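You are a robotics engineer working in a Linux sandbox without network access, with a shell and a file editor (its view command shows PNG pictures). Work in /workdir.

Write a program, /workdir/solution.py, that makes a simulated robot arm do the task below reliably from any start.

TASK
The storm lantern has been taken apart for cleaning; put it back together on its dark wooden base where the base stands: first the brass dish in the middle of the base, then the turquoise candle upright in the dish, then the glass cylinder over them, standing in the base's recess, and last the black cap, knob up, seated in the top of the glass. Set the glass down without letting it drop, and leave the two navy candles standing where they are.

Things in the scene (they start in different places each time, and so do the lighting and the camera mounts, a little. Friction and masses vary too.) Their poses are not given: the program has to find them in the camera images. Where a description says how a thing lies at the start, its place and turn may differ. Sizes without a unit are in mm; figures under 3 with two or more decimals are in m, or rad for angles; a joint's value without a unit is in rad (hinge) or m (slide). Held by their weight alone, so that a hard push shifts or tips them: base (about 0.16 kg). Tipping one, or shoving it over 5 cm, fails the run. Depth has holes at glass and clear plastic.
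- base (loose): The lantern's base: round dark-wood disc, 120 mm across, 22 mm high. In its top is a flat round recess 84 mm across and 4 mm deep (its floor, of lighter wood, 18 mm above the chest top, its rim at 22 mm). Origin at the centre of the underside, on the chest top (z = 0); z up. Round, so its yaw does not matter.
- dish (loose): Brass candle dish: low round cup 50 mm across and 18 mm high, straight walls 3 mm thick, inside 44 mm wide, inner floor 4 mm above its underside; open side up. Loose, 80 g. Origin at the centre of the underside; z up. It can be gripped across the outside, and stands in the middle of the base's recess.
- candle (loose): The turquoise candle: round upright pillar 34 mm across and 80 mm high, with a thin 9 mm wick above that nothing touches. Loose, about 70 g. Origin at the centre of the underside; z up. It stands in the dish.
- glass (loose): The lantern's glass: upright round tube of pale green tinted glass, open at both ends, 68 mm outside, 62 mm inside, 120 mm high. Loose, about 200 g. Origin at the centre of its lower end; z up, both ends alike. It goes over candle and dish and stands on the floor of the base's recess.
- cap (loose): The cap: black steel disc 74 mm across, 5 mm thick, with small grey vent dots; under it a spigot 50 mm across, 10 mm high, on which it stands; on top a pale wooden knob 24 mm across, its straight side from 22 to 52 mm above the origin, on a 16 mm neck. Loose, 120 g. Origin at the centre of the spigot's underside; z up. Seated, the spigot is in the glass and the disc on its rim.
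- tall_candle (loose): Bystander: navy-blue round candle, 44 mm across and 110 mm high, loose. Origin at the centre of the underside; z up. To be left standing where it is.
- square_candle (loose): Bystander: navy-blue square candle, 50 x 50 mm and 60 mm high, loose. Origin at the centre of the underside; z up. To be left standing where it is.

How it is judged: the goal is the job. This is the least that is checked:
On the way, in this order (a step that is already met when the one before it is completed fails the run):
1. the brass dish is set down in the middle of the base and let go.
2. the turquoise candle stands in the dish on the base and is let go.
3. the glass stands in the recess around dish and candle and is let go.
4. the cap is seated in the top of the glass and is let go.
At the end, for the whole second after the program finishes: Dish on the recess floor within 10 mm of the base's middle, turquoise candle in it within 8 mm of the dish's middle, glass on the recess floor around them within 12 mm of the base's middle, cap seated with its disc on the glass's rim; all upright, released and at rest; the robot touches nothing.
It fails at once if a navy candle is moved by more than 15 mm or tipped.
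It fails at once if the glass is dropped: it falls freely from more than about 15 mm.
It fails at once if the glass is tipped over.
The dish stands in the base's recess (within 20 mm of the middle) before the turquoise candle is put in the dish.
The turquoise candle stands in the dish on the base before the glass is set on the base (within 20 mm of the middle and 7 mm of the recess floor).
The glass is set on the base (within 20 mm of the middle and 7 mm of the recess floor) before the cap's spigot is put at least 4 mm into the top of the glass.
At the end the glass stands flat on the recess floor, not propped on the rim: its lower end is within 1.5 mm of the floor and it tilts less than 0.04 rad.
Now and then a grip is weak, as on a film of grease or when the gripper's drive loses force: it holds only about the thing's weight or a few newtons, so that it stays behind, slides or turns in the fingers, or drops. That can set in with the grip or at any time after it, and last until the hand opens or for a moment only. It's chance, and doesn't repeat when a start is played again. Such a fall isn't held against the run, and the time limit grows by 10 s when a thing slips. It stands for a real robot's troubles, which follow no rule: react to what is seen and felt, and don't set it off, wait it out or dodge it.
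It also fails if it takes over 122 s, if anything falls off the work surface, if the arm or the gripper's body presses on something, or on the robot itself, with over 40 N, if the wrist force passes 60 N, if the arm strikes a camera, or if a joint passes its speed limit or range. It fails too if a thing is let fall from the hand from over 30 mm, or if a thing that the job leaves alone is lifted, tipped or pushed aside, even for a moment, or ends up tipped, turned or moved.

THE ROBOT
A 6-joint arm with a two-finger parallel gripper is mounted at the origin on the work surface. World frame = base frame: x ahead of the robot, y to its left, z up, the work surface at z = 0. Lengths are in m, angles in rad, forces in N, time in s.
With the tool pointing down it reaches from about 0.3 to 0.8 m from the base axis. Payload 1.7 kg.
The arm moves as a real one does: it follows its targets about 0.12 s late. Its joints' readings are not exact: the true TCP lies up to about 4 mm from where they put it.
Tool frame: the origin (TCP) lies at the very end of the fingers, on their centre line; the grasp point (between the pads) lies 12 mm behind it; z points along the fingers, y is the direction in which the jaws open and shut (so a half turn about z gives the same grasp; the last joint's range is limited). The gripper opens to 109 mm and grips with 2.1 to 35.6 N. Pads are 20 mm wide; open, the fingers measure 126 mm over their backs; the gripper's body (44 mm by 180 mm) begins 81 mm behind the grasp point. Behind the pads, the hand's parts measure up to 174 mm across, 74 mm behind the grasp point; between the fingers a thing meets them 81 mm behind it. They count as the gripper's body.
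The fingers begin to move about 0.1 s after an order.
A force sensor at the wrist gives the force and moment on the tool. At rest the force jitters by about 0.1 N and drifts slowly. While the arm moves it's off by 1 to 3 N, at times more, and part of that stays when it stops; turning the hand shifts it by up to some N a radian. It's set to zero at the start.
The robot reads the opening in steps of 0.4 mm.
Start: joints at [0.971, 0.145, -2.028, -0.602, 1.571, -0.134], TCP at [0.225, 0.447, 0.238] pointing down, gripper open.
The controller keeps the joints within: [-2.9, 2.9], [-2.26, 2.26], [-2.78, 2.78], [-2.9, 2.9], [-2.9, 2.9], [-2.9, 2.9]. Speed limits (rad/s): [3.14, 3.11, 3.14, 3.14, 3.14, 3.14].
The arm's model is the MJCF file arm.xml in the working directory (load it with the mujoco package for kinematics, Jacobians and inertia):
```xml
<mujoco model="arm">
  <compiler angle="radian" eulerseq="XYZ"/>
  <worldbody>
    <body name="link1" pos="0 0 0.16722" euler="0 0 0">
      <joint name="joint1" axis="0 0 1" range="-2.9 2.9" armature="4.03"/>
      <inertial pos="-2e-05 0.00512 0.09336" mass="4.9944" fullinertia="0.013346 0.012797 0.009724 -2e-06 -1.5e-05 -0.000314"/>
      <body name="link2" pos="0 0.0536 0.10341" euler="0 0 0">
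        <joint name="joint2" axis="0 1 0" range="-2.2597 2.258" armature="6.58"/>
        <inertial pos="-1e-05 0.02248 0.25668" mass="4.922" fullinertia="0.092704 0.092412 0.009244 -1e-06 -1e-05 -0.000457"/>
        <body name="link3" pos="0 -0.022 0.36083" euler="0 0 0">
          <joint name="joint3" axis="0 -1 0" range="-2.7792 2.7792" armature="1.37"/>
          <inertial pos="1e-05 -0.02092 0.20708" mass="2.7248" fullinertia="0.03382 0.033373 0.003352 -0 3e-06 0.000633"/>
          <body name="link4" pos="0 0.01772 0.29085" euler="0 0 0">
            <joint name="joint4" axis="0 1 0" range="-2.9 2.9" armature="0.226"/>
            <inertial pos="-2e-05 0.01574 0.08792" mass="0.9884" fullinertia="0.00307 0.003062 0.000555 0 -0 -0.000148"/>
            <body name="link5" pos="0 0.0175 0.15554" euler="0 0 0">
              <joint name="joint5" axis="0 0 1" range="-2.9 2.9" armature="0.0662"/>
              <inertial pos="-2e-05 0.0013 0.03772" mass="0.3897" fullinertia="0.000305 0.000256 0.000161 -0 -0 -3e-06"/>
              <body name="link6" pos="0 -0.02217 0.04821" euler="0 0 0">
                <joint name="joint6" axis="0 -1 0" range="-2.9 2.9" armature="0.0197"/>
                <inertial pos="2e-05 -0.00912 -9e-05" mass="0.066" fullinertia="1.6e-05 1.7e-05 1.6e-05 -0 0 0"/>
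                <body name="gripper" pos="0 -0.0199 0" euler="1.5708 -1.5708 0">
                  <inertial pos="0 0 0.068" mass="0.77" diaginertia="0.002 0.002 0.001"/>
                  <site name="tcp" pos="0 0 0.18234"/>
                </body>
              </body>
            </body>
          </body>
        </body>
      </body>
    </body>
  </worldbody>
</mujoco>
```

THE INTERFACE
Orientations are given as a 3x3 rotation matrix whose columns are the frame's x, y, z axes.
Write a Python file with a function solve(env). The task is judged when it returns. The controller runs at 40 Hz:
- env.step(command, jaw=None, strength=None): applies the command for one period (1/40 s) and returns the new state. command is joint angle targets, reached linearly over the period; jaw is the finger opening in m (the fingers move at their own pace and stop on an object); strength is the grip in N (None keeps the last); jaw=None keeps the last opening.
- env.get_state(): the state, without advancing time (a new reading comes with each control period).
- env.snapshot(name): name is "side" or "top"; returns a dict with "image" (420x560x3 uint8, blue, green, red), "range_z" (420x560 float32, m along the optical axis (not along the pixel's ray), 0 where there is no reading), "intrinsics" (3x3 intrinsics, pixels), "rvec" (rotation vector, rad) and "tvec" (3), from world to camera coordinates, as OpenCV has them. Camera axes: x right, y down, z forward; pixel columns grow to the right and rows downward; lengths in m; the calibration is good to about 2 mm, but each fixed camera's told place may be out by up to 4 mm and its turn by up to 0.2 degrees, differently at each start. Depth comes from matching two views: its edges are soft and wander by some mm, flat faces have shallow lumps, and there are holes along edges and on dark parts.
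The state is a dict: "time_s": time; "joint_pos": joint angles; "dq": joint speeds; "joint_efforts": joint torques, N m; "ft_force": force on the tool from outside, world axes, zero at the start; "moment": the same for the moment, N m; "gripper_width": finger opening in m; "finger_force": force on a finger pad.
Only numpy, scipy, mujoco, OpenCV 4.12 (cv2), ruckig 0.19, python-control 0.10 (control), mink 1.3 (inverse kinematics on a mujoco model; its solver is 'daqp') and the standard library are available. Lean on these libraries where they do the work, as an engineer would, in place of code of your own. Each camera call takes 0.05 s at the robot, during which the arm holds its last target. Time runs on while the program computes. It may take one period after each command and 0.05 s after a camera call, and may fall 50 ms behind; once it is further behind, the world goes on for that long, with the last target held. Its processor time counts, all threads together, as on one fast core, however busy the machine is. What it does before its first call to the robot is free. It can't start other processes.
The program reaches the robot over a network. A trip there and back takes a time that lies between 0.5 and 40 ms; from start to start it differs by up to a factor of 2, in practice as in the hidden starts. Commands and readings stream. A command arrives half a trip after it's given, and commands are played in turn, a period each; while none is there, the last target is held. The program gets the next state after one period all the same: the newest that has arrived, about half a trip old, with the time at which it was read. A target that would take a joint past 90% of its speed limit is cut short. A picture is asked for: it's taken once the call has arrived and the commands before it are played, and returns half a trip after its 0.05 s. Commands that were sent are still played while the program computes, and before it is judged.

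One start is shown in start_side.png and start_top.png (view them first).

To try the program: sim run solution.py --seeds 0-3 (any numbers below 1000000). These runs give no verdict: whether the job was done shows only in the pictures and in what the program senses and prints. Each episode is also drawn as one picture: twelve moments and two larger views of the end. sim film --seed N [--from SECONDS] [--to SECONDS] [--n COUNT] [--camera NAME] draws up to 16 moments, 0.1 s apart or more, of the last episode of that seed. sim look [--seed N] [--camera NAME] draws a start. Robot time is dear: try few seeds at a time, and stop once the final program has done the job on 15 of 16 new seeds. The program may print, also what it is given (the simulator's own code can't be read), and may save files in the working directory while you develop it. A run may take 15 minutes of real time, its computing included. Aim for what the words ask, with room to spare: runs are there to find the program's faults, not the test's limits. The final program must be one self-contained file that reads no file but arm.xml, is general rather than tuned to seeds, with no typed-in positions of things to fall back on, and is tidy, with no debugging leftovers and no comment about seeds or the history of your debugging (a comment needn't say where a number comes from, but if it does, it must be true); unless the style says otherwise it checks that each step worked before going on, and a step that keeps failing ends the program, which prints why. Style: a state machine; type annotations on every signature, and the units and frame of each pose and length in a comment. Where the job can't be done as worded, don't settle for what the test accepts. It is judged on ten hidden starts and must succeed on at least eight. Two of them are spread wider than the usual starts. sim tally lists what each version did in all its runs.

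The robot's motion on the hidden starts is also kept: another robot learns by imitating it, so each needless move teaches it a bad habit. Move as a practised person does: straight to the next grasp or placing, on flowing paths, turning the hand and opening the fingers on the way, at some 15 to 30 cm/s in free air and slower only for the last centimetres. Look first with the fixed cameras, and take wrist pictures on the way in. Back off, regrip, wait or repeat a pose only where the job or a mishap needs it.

```bash
cd /workdir; ls -la; cat arm.xml | head -5; sim --help; nproc; python -V
```

View /workdir/start_side.png

View /workdir/start_top.png

```text
total 600
drwxr-xr-x  3 agent agent   4096 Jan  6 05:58 .
drwxr-xr-x 23 root  root    4096 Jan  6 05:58 ..
-rw-r--r--  1 agent agent   2083 Jan  1  1970 arm.xml
drwxr-xr-x  2 agent agent   4096 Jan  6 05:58 pics
-rw-r--r--  1 agent agent 304836 Jan  1  1970 start_side.png
-rw-r--r--  1 agent agent 289850 Jan  1  1970 start_top.png
<mujoco model="arm">
  <compiler angle="radian" eulerseq="XYZ"/>
  <worldbody>
    <body name="link1" pos="0 0 0.16722" euler="0 0 0">
      <joint name="joint1" axis="0 0 1" range="-2.9 2.9" armature="4.03"/>
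usage: sim [-h] {run,look,film,tally} ...

positional arguments:
  {run,look,film,tally}

options:
  -h, --help            show this help message and exit
4
Python 3.13.15
```

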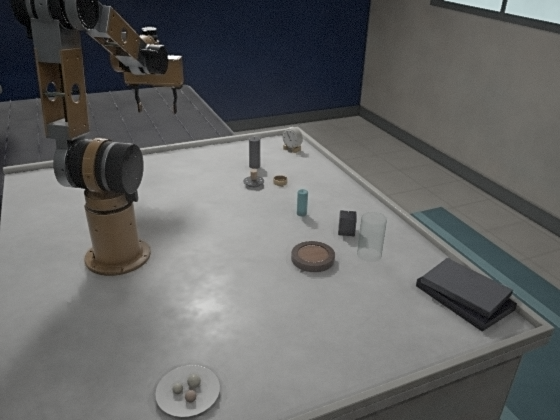

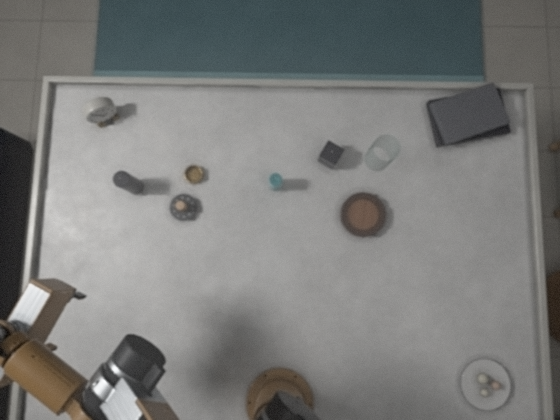

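```bash
cd /workdir; for c in run look film tally; do sim $c --help; done; ls pics; sim tally; python -c "import matplotlib; print(matplotlib.__version__)"; pip list 2>/dev/null
```

```text
usage: sim run [-h] [--seeds SEEDS] [--film] program

positional arguments:
  program

options:
  -h, --help     show this help message and exit
  --seeds SEEDS
  --film
usage: sim look [-h] [--seed SEED] [--camera CAMERA]

options:
  -h, --help       show this help message and exit
  --seed SEED
  --camera CAMERA
usage: sim film [-h] [--seed SEED] [--from START] [--to STOP] [--n N]
                [--camera CAMERA]

options:
  -h, --help       show this help message and exit
  --seed SEED
  --from START
  --to STOP
  --n N
  --camera CAMERA
usage: sim tally [-h] [program]

positional arguments:
  program

options:
  -h, --help  show this help message and exit
no runs yet
3.11.2
```

```bash
cd /workdir; mkdir -p data; cat > cap.py <<'E'
import numpy as np, pickle, os, time
def solve(env):
    out={'state':env.get_state(),'top':[], 'side':[]}
    for i in range(4):
        for n in ('top','side'):
            out[n].append(env.snapshot(n))
    print(env.get_state())
    k=len(os.listdir('data'))
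    pickle.dump(out,open(f'data/s{time.time_ns()}.pkl','wb'))
    for n in ('top','side'):
        print({k:v for k,v in out[n][0].items() if k not in('image','range_z')})
E
time sim run cap.py --seeds 0; ls data pics
```

```text
seed 0: ran (1.72 s)
  peaks (forces smoothed over 0.04 s; joint_speed as a share of its limit): {'wrist_N': 0.06, 'joint_speed': 0.0}
  printed:
    {'time_s': 0.4167, 'joint_pos': array([ 0.97099459,  0.1455875 , -2.02912048, -0.60191705,  1.5708008 ,
           -0.13399709]), 'dq': array([ 2.54135734e-04,  1.79878086e-04,  9.97193812e-04, -1.56310021e-04,
           -9.79029183e-05, -3.90069128e-04]), 'joint_efforts': array([ 3.44105079e-03, -2.72927957e+01,  1.29586224e+01, -3.17020199e+00,
            3.89579188e-03, -8.79894681e-03]), 'ft_force': array([-0.17112087, -0.022466  , -0.04150328]), 'moment': array([-0.004116  ,  0.00603943, -0.00965259]), 'finger_force': 0.0, 'gripper_width': 0.108927}
    {'intrinsics': array([[434.40812397,   0.        , 278.87271922],
           [  0.        , 434.40812397, 207.48315479],
           [  0.        ,   0.        ,   1.        ]]), 'rvec': array([ 2.13278153, -2.14504437,  0.17455759]), 'tvec': array([-0.01613646,  0.5036647 ,  1.09571057])}
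    {'intrinsics': array([[498.36617469,   0.        , 284.46338653],
           [  0.        , 498.36617469, 210.49800194],
           [  0.        ,   0.        ,   1.        ]]), 'rvec': array([ 2.04734342, -0.46111629,  0.2815652 ]), 'tvec': array([-0.46583362,  0.12751947,  1.35592858])}
1 run
data:
s1799215177863061311.pkl

pics:

real	0m12.612s
user	0m0.063s
sys	0m0.028s
```

```bash
cd /workdir; time sim run cap.py --seeds 1-11 | grep -E "seed|run"; i=0; for f in $(ls data/s*.pkl); do mv $f data/d$i.pkl; i=$((i+1)); done; ls data pics
cat > v.py <<'E'
import pickle,numpy as np,cv2
D=[pickle.load(open(f'data/d{i}.pkl','rb')) for i in range(12)]
for n in('top','side'):
    ims=[d[n][0]['image'] for d in D]
    cv2.imwrite(f'all_{n}.png',np.vstack([np.hstack(ims[i*3:i*3+3]) for i in range(4)]))
    for d in D:
        s=d[n][0];R=cv2.Rodrigues(s['rvec'])[0];print(n,(-R.T@s['tvec']).round(3),s['intrinsics'][0,0].round(1))
E
python v.py
```

```text
seed 1: ran (1.72 s)
seed 2: ran (1.72 s)
seed 3: ran (1.72 s)
seed 4: ran (1.72 s)
seed 5: ran (1.72 s)
seed 6: ran (1.72 s)
seed 7: ran (1.72 s)
seed 8: ran (1.72 s)
seed 9: ran (1.72 s)
seed 10: ran (1.72 s)
seed 11: ran (1.72 s)
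11 run
data:
d0.pkl
d1.pkl
d10.pkl
d11.pkl
d2.pkl
d3.pkl
d4.pkl
d5.pkl
d6.pkl
d7.pkl
d8.pkl
d9.pkl

pics:
top [ 0.322 -0.016  1.162] 434.4
top [ 0.306 -0.006  1.185] 434.4
top [ 0.33  -0.005  1.189] 434.4
top [0.316 0.011 1.19 ] 434.4
top [ 0.308 -0.018  1.187] 434.4
top [ 0.345 -0.021  1.176] 434.4
top [0.317 0.006 1.175] 434.4
top [0.336 0.004 1.18 ] 434.4
top [ 0.306 -0.014  1.168] 434.4
top [ 0.315 -0.007  1.188] 434.4
top [ 0.314 -0.013  1.195] 434.4
top [ 0.343 -0.012  1.194] 434.4
side [-0.071 -1.205  0.784] 498.4
side [-0.072 -1.19   0.799] 498.4
side [-0.092 -1.183  0.783] 498.4
side [-0.075 -1.188  0.821] 498.4
side [-0.057 -1.218  0.813] 498.4
side [-0.07  -1.205  0.796] 498.4
side [-0.089 -1.193  0.802] 498.4
side [-0.057 -1.202  0.822] 498.4
side [-0.088 -1.21   0.802] 498.4
side [-0.058 -1.189  0.807] 498.4
side [-0.065 -1.207  0.824] 498.4
side [-0.056 -1.187  0.82 ] 498.4

real	0m42.546s
user	0m0.067s
sys	0m0.035s
```

View /workdir/all_top.png

View /workdir/all_side.png

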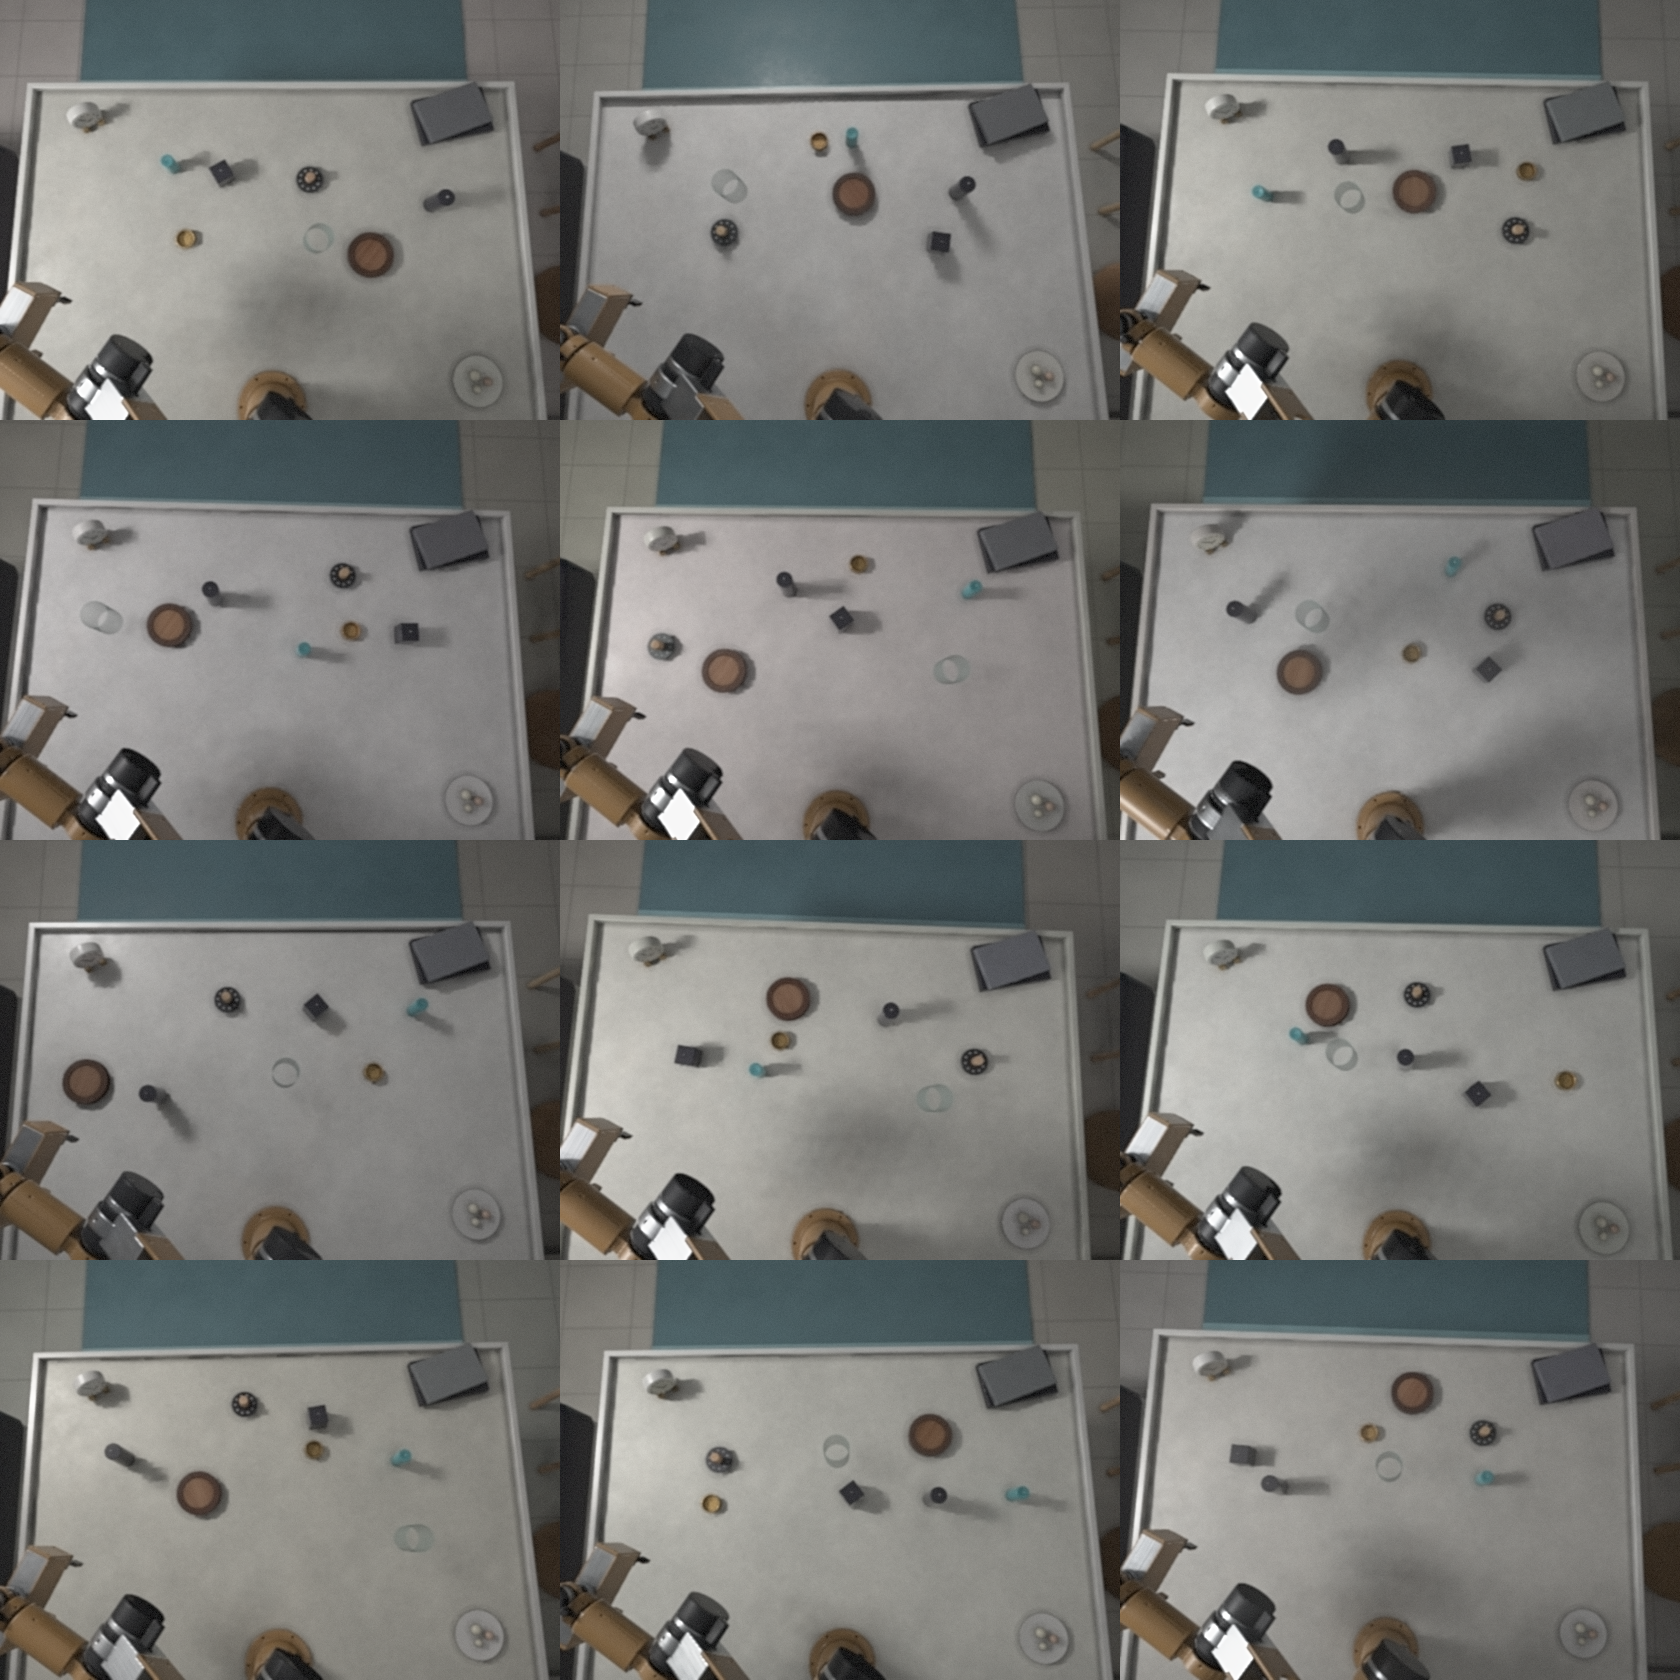

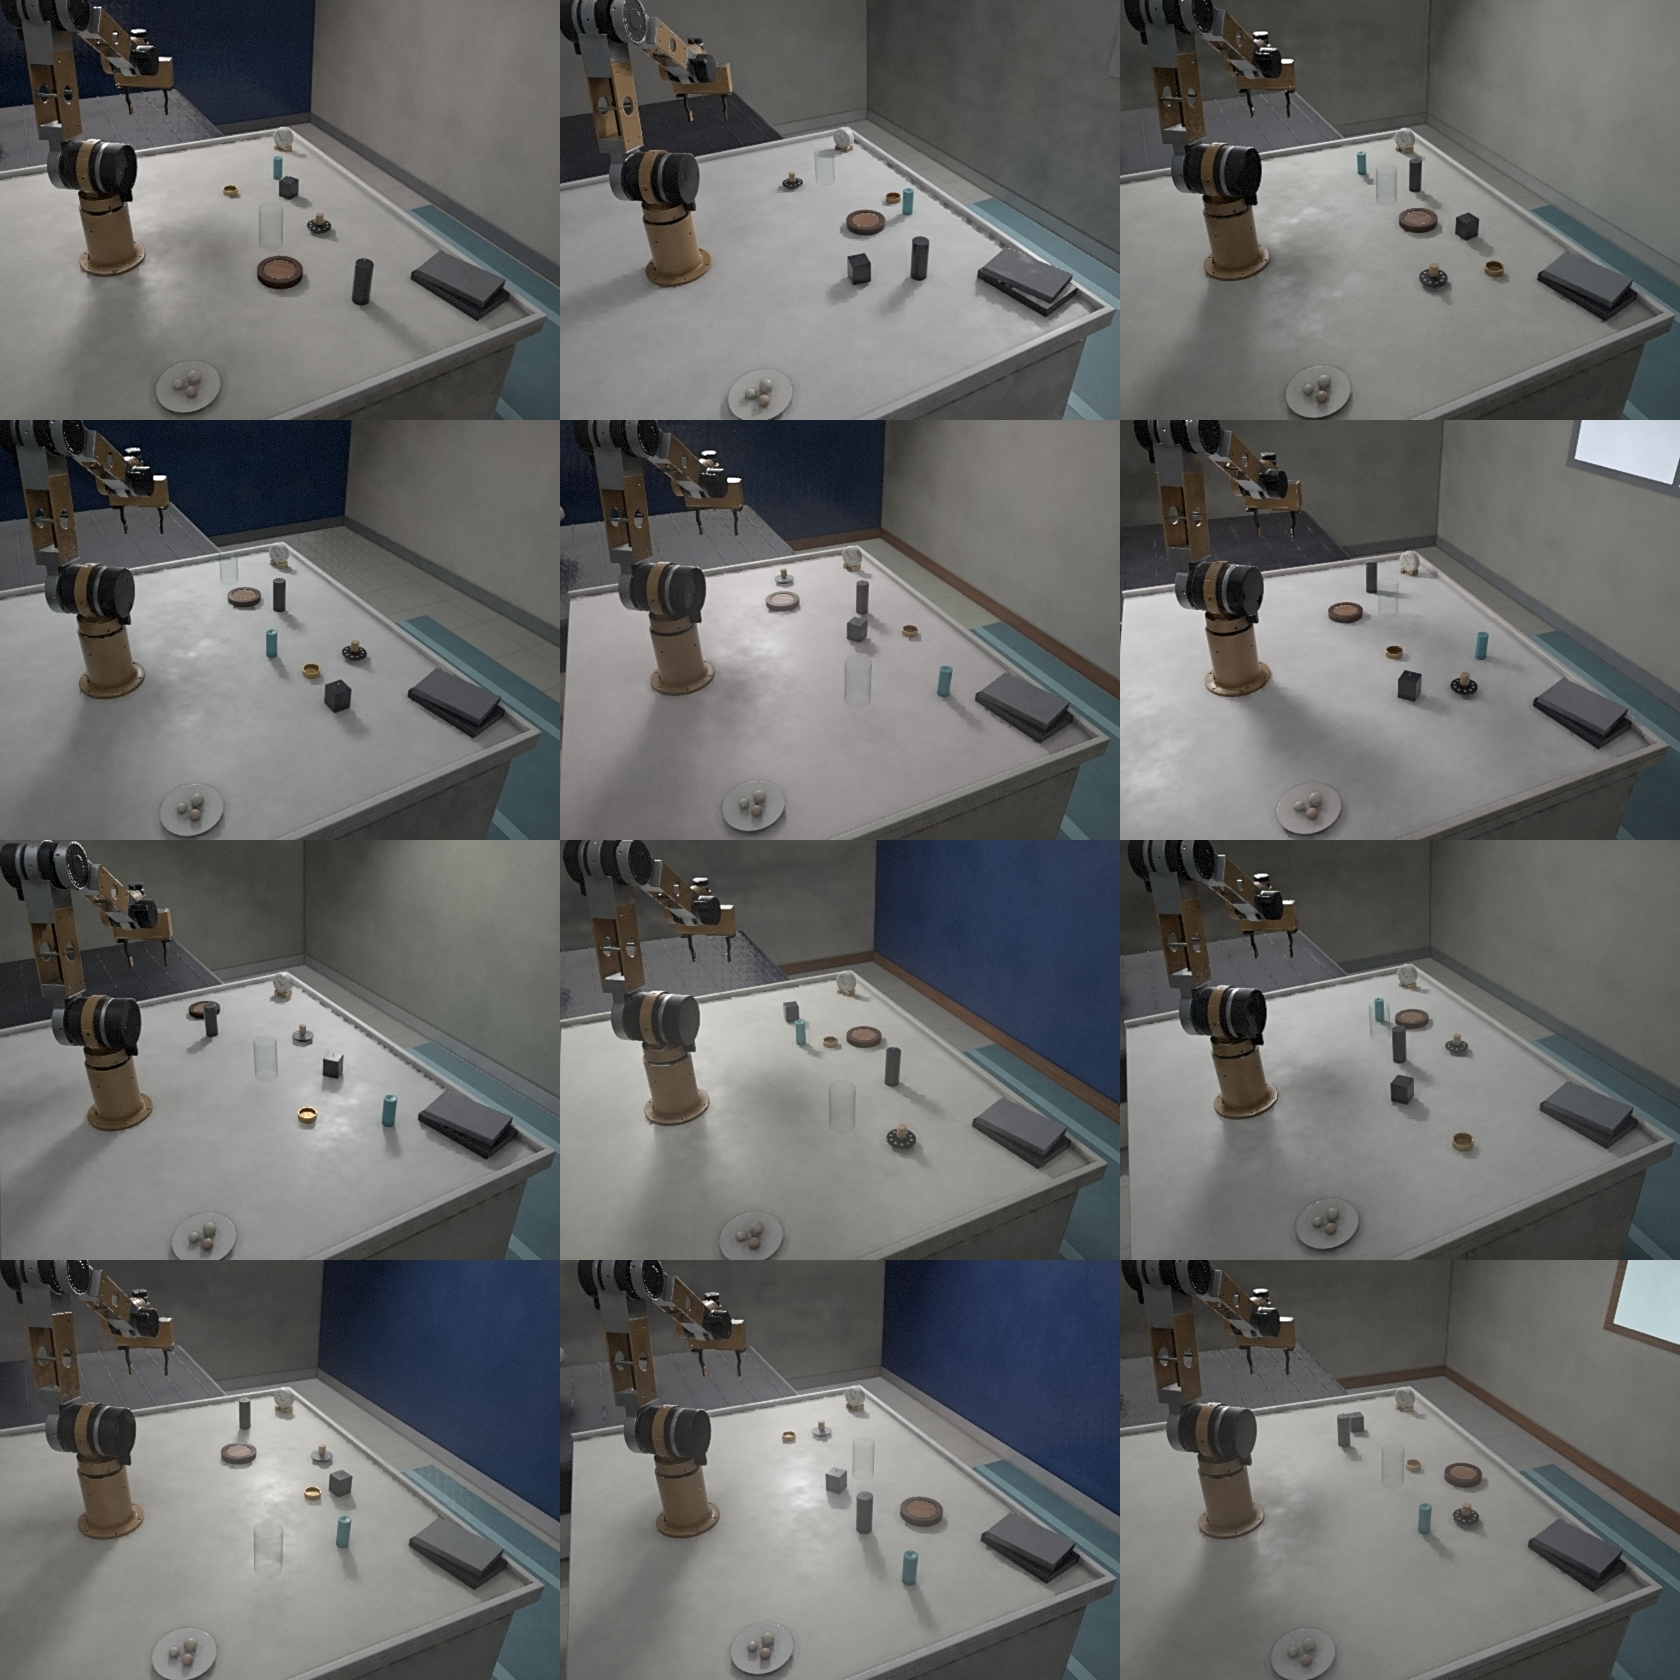

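```bash
cd /workdir; cat > v.py <<'E'
import pickle,numpy as np,cv2
D=[pickle.load(open(f'data/d{i}.pkl','rb')) for i in range(12)]
def cloud(s):
    K=s['intrinsics'];R=cv2.Rodrigues(s['rvec'])[0];z=s['range_z']
    v,u=np.mgrid[:420,:560]
    P=np.stack([(u-K[0,2])/K[0,0]*z,(v-K[1,2])/K[1,1]*z,z],-1)
    return (P-s['tvec'])@R
def hm(s):
    W=cloud(s);h=np.clip((W[...,2]+.02)/.14,0,1)
    c=cv2.applyColorMap((h*255).astype('u1'),cv2.COLORMAP_TURBO);c[s['range_z']==0]=0
    return c
rows=[]
for i in (0,5):
    s=D[i]['top'][0]
    avg=np.mean([x['image'] for x in D[i]['top']],0).astype('u1')
    for im in (avg,hm(s)):
        rows.append(cv2.resize(im[120:290,90:490],None,fx=3,fy=3,interpolation=cv2.INTER_NEAREST))
cv2.imwrite('a.png',np.vstack(rows))
rows=[]
for i in (0,5):
    s=D[i]['side'][0]
    avg=np.mean([x['image'] for x in D[i]['side']],0).astype('u1')
    rows.append(np.hstack([cv2.resize(im[120:320,190:400],None,fx=4,fy=4,interpolation=cv2.INTER_NEAREST) for im in (avg,hm(s))]))
cv2.imwrite('b.png',np.vstack(rows))
for n in('top','side'):
  for d in D[:6]:
    a=d[n]
    W=cloud(a[0]);m=(W[...,0]>.25)&(W[...,0]<.75)&(abs(W[...,1])<.5)&(abs(W[...,2])<.015)
    A=np.c_[W[m][:,:2]-[.5,0],np.ones(m.sum())];c=np.linalg.lstsq(A,W[m][:,2],rcond=None)[0]
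    m2=m&(a[1]['range_z']>0)
    print(n,c.round(4),np.std(W[m][:,2]-A@c).round(4),'dz frame',np.std((a[0]['range_z']-a[1]['range_z'])[m2]).round(4),'imgnoise',np.std((a[0]['image']*1.-a[1]['image'])[m],0)/1.414, [x['image'][m].mean().round(1) for x in a])
E
python v.py
```

View /workdir/a.png

View /workdir/b.png

```text
top [0.0008 0.0011 0.0052] 0.0025 dz frame 0.0033 imgnoise [1.77818235 1.78210194 1.77804465] [np.float64(153.3), np.float64(153.4), np.float64(153.3), np.float64(153.4)]
top [-0.0016  0.0026  0.0011] 0.0028 dz frame 0.0034 imgnoise [1.79892476 1.80008921 1.79723053] [np.float64(145.6), np.float64(145.6), np.float64(145.6), np.float64(145.6)]
top [ 0.0012 -0.0026  0.0011] 0.0028 dz frame 0.0035 imgnoise [1.81782315 1.82067239 1.81722401] [np.float64(143.9), np.float64(143.9), np.float64(143.9), np.float64(143.9)]
top [ 0.0027 -0.0001  0.0008] 0.0028 dz frame 0.0035 imgnoise [1.80610259 1.80876974 1.80545948] [np.float64(146.2), np.float64(146.2), np.float64(146.2), np.float64(146.3)]
top [ 0.0007  0.0027 -0.0042] 0.0035 dz frame 0.0035 imgnoise [1.78034011 1.78502673 1.78002706] [np.float64(150.6), np.float64(150.5), np.float64(150.6), np.float64(150.5)]
top [ 0.0004 -0.0008 -0.0013] 0.0031 dz frame 0.0034 imgnoise [1.83627443 1.83976977 1.83635974] [np.float64(139.1), np.float64(139.1), np.float64(139.1), np.float64(139.1)]
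side [-0.0019  0.0016  0.0017] 0.0031 dz frame 0.0058 imgnoise [1.26053107 1.2698119  1.27696516] [np.float64(145.7), np.float64(145.7), np.float64(145.7), np.float64(145.7)]
side [ 0.004  -0.0009 -0.0031] 0.0037 dz frame 0.0055 imgnoise [1.13213237 1.13535047 1.13125559] [np.float64(161.1), np.float64(161.0), np.float64(161.1), np.float64(161.1)]
side [ 0.0052 -0.004  -0.0032] 0.0035 dz frame 0.0058 imgnoise [1.27896884 1.28008825 1.2778163 ] [np.float64(142.2), np.float64(142.3), np.float64(142.2), np.float64(142.2)]
side [0.0037 0.0009 0.0014] 0.0031 dz frame 0.0056 imgnoise [1.1932196  1.19953407 1.19439169] [np.float64(153.0), np.float64(153.0), np.float64(153.0), np.float64(153.0)]
side [ 0.0007  0.0019 -0.0026] 0.0033 dz frame 0.006 imgnoise [1.11413204 1.11323643 1.11206165] [np.float64(161.0), np.float64(161.0), np.float64(161.0), np.float64(160.9)]
side [ 0.0038 -0.0004  0.0028] 0.0029 dz frame 0.0055 imgnoise [1.22268801 1.22534951 1.22416445] [np.float64(146.8), np.float64(146.8), np.float64(146.8), np.float64(146.8)]
```

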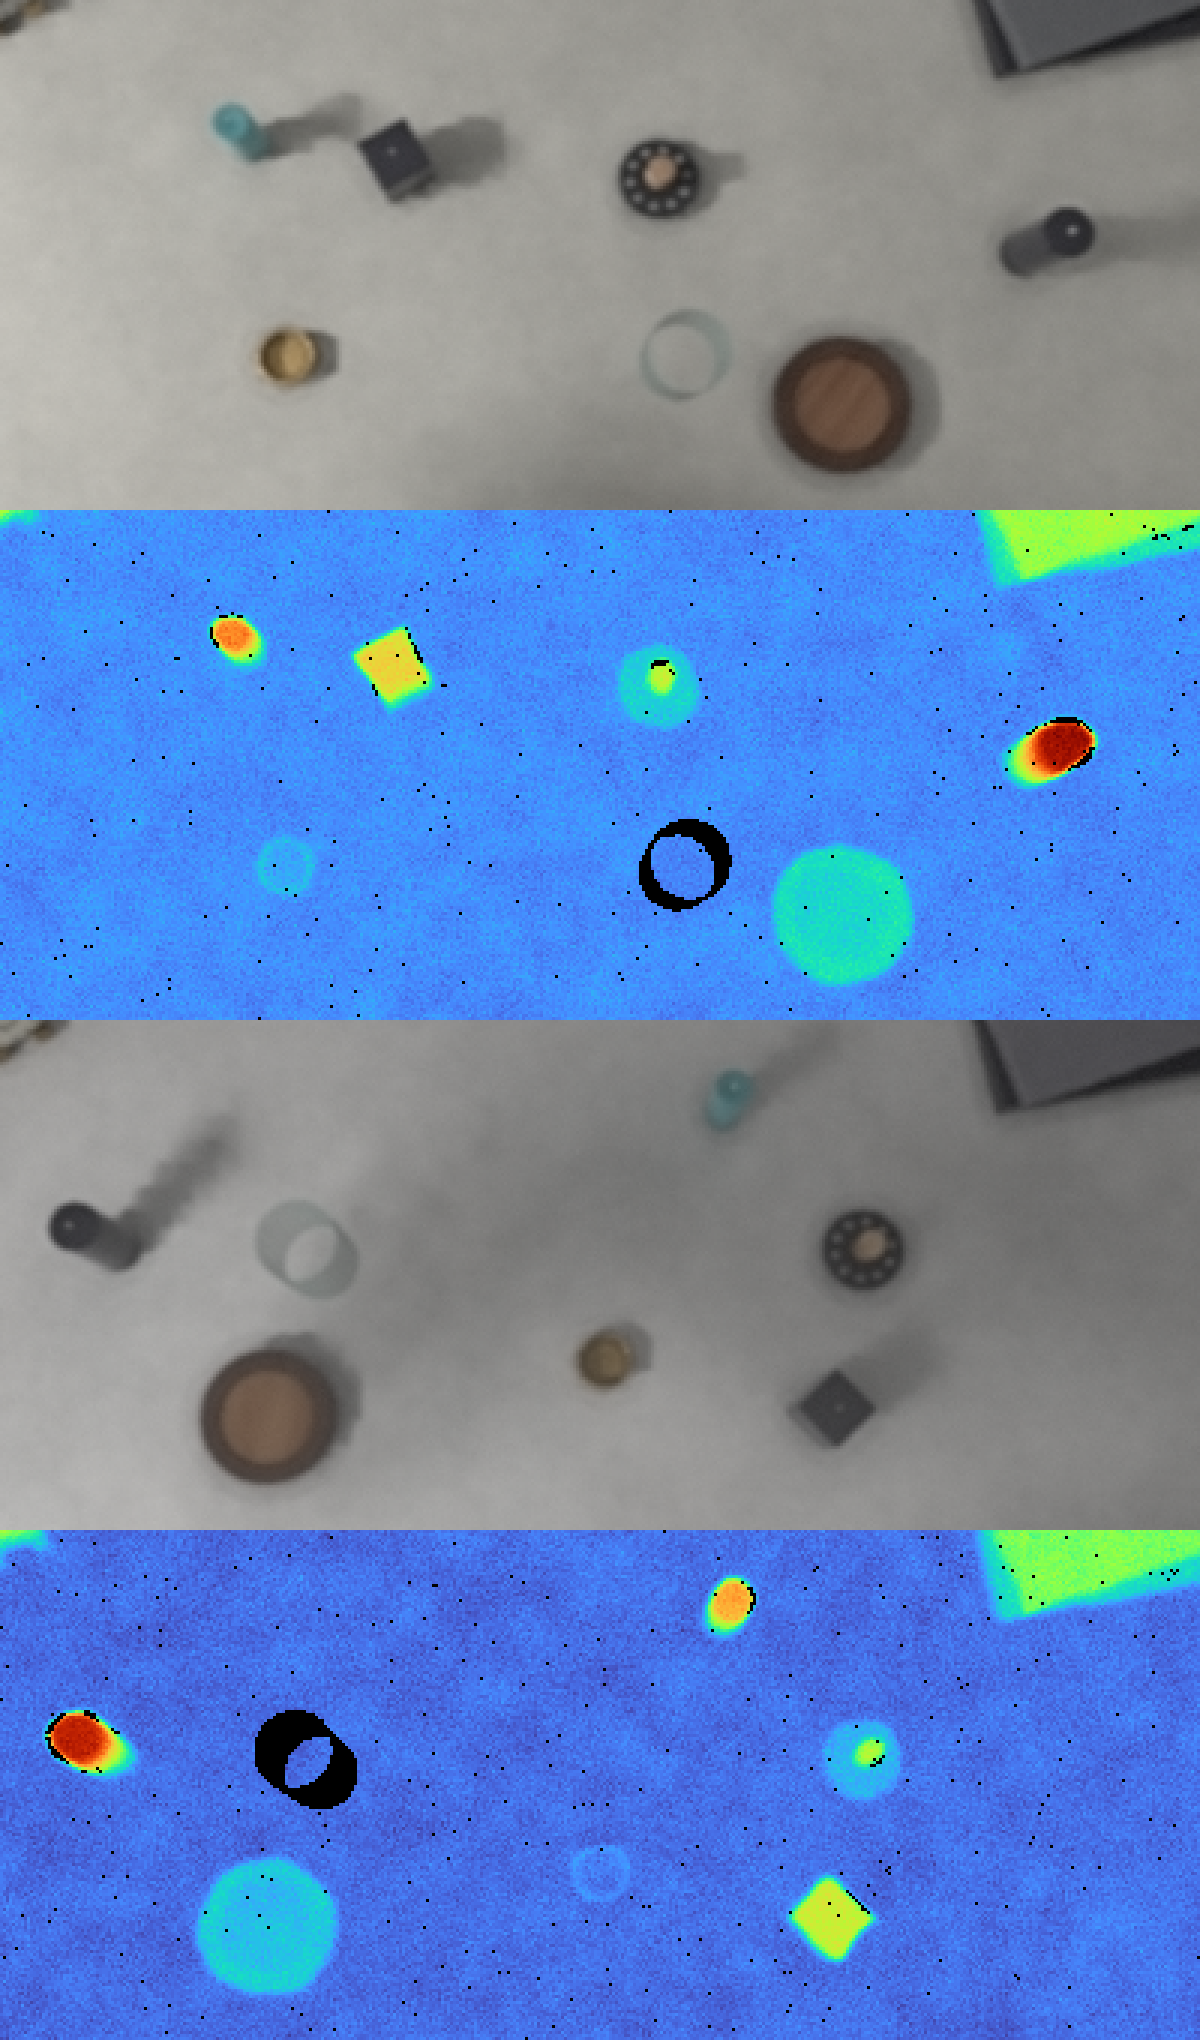

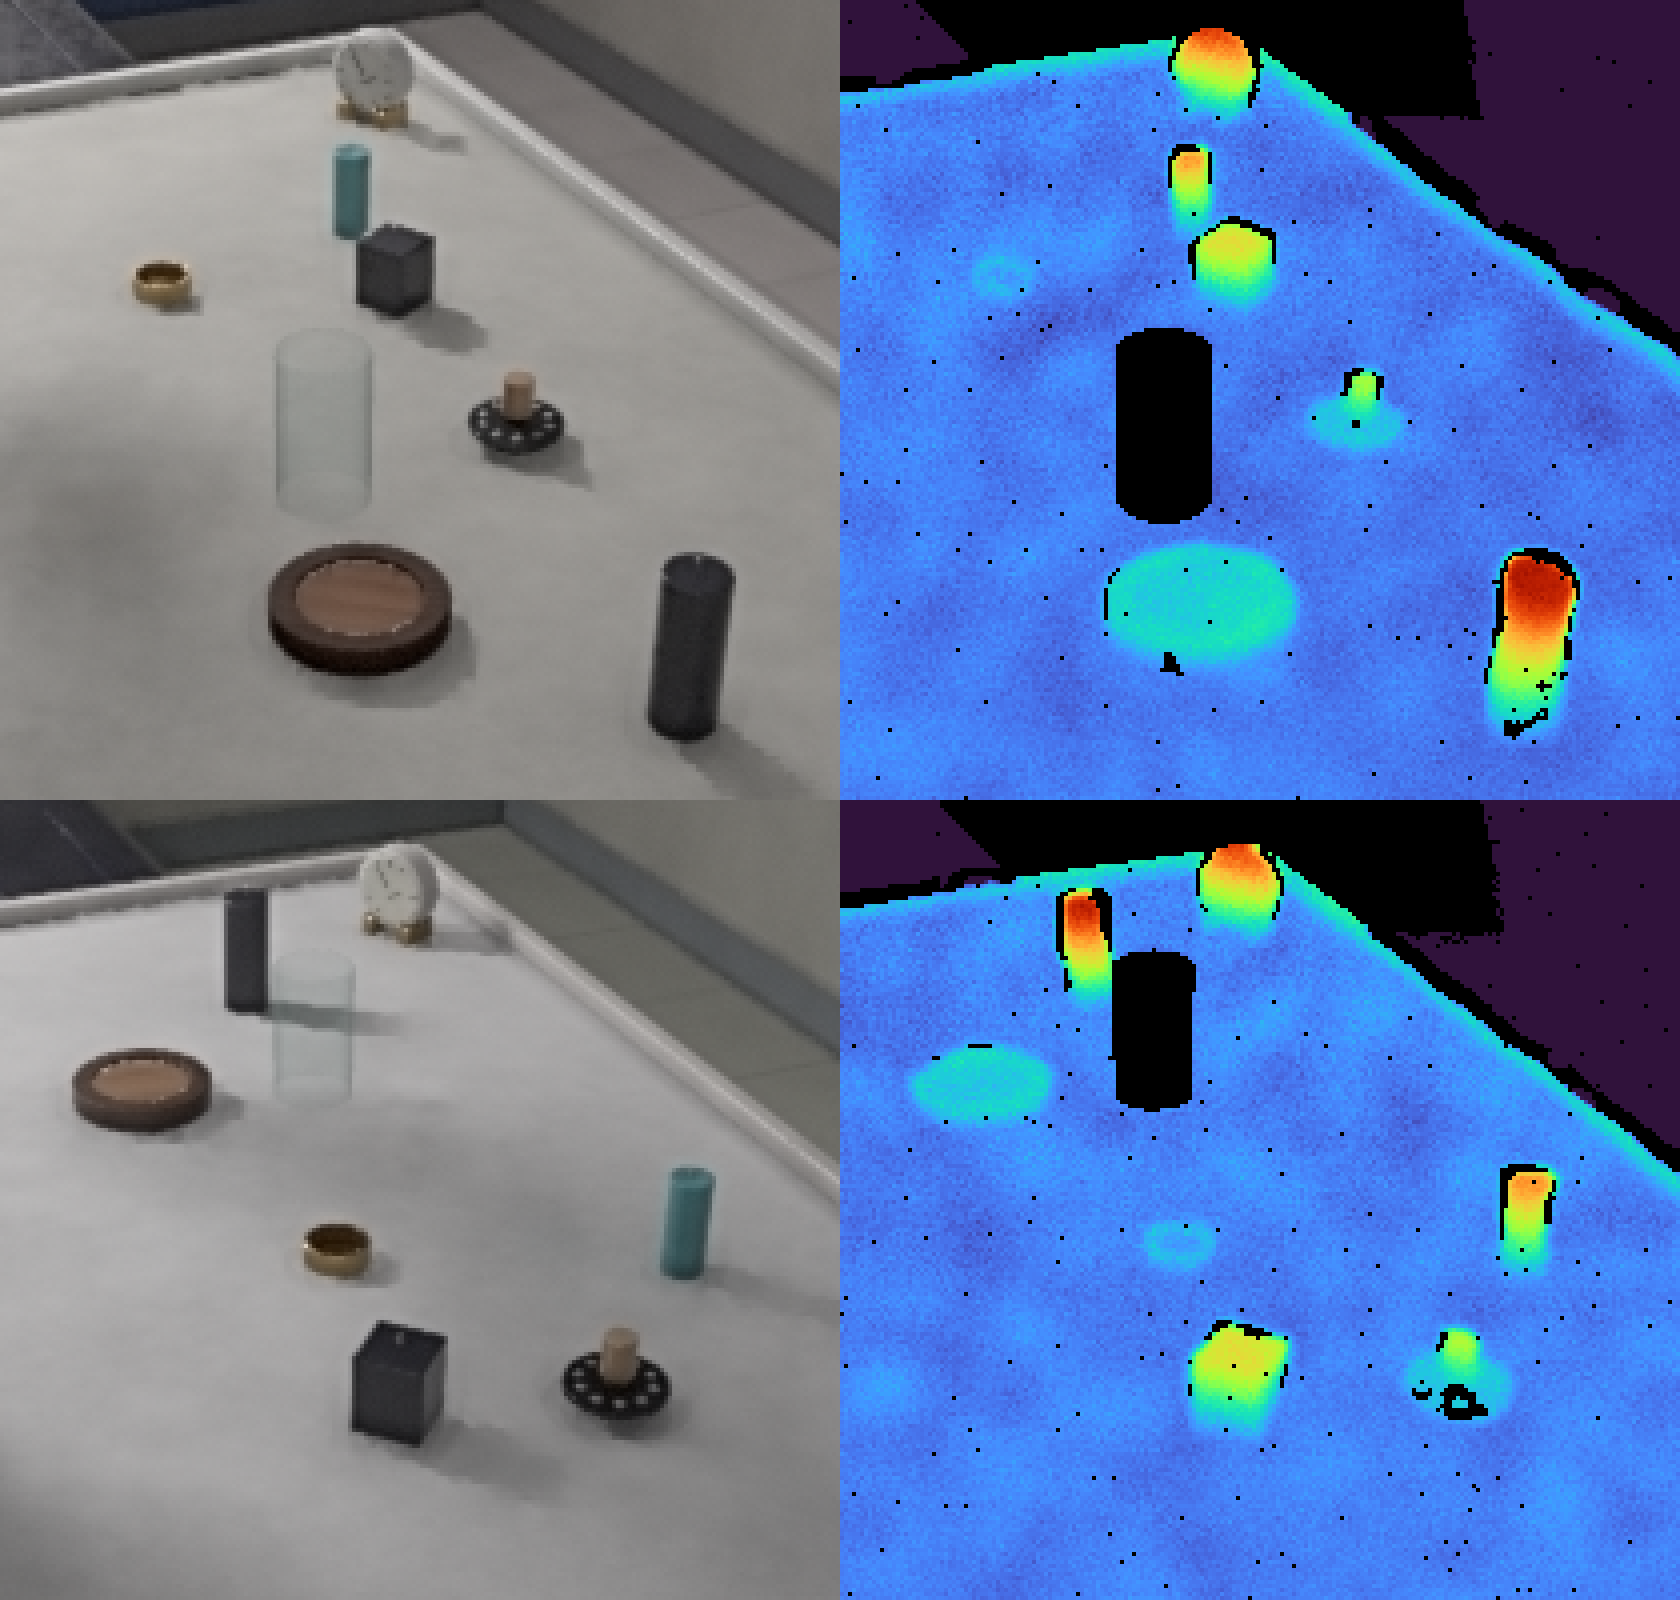

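```bash
cd /workdir; cat > v2.py <<'E'
import pickle,numpy as np,cv2
D=[pickle.load(open(f'data/d{i}.pkl','rb')) for i in range(12)]
rows=[]
for i in (4,5,9):
    s=D[i]['top'][0]
    im=s['image'].astype('f4')+4
    L=np.log(im); t=np.median(L[130:300,100:460].reshape(-1,3),0); L-=t
    r=L[...,2]-L[...,1]; b=L[...,1]-L[...,0]
    f=lambda x:np.clip(128+x*300,0,255).astype('u1')[120:290,70:490]
    rows.append(cv2.resize(np.hstack([f(r),f(b)]),None,fx=2,fy=2,interpolation=cv2.INTER_NEAREST))
for i in (4,10):
    s=D[i]['side'][0]
    im=s['image'].astype('f4')+4
    L=np.log(im); t=np.median(L[180:300,200:400].reshape(-1,3),0); L-=t
    r=L[...,2]-L[...,1]; b=L[...,1]-L[...,0]
    f=lambda x:np.clip(128+x*300,0,255).astype('u1')[130:320,190:400]
    rows.append(cv2.resize(np.hstack([f(r),f(b),f(L.mean(2)*.3),f(r+b)]),None,fx=2,fy=2,interpolation=cv2.INTER_NEAREST))
cv2.imwrite('a.png',np.vstack(rows))
a=np.mean([x['image'] for x in D[3]['side']],0).astype('u1');b=np.mean([x['image'] for x in D[3]['top']],0).astype('u1')
cv2.imwrite('b.png',np.vstack([cv2.resize(x,None,fx=7,fy=7,interpolation=cv2.INTER_CUBIC) for x in (a[20:130,60:220],b[320:420,190:350])]))
E
python v2.py; sim look --camera foo
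```

View /workdir/a.png

View /workdir/b.png

```text
refused: cameras: side, top
```

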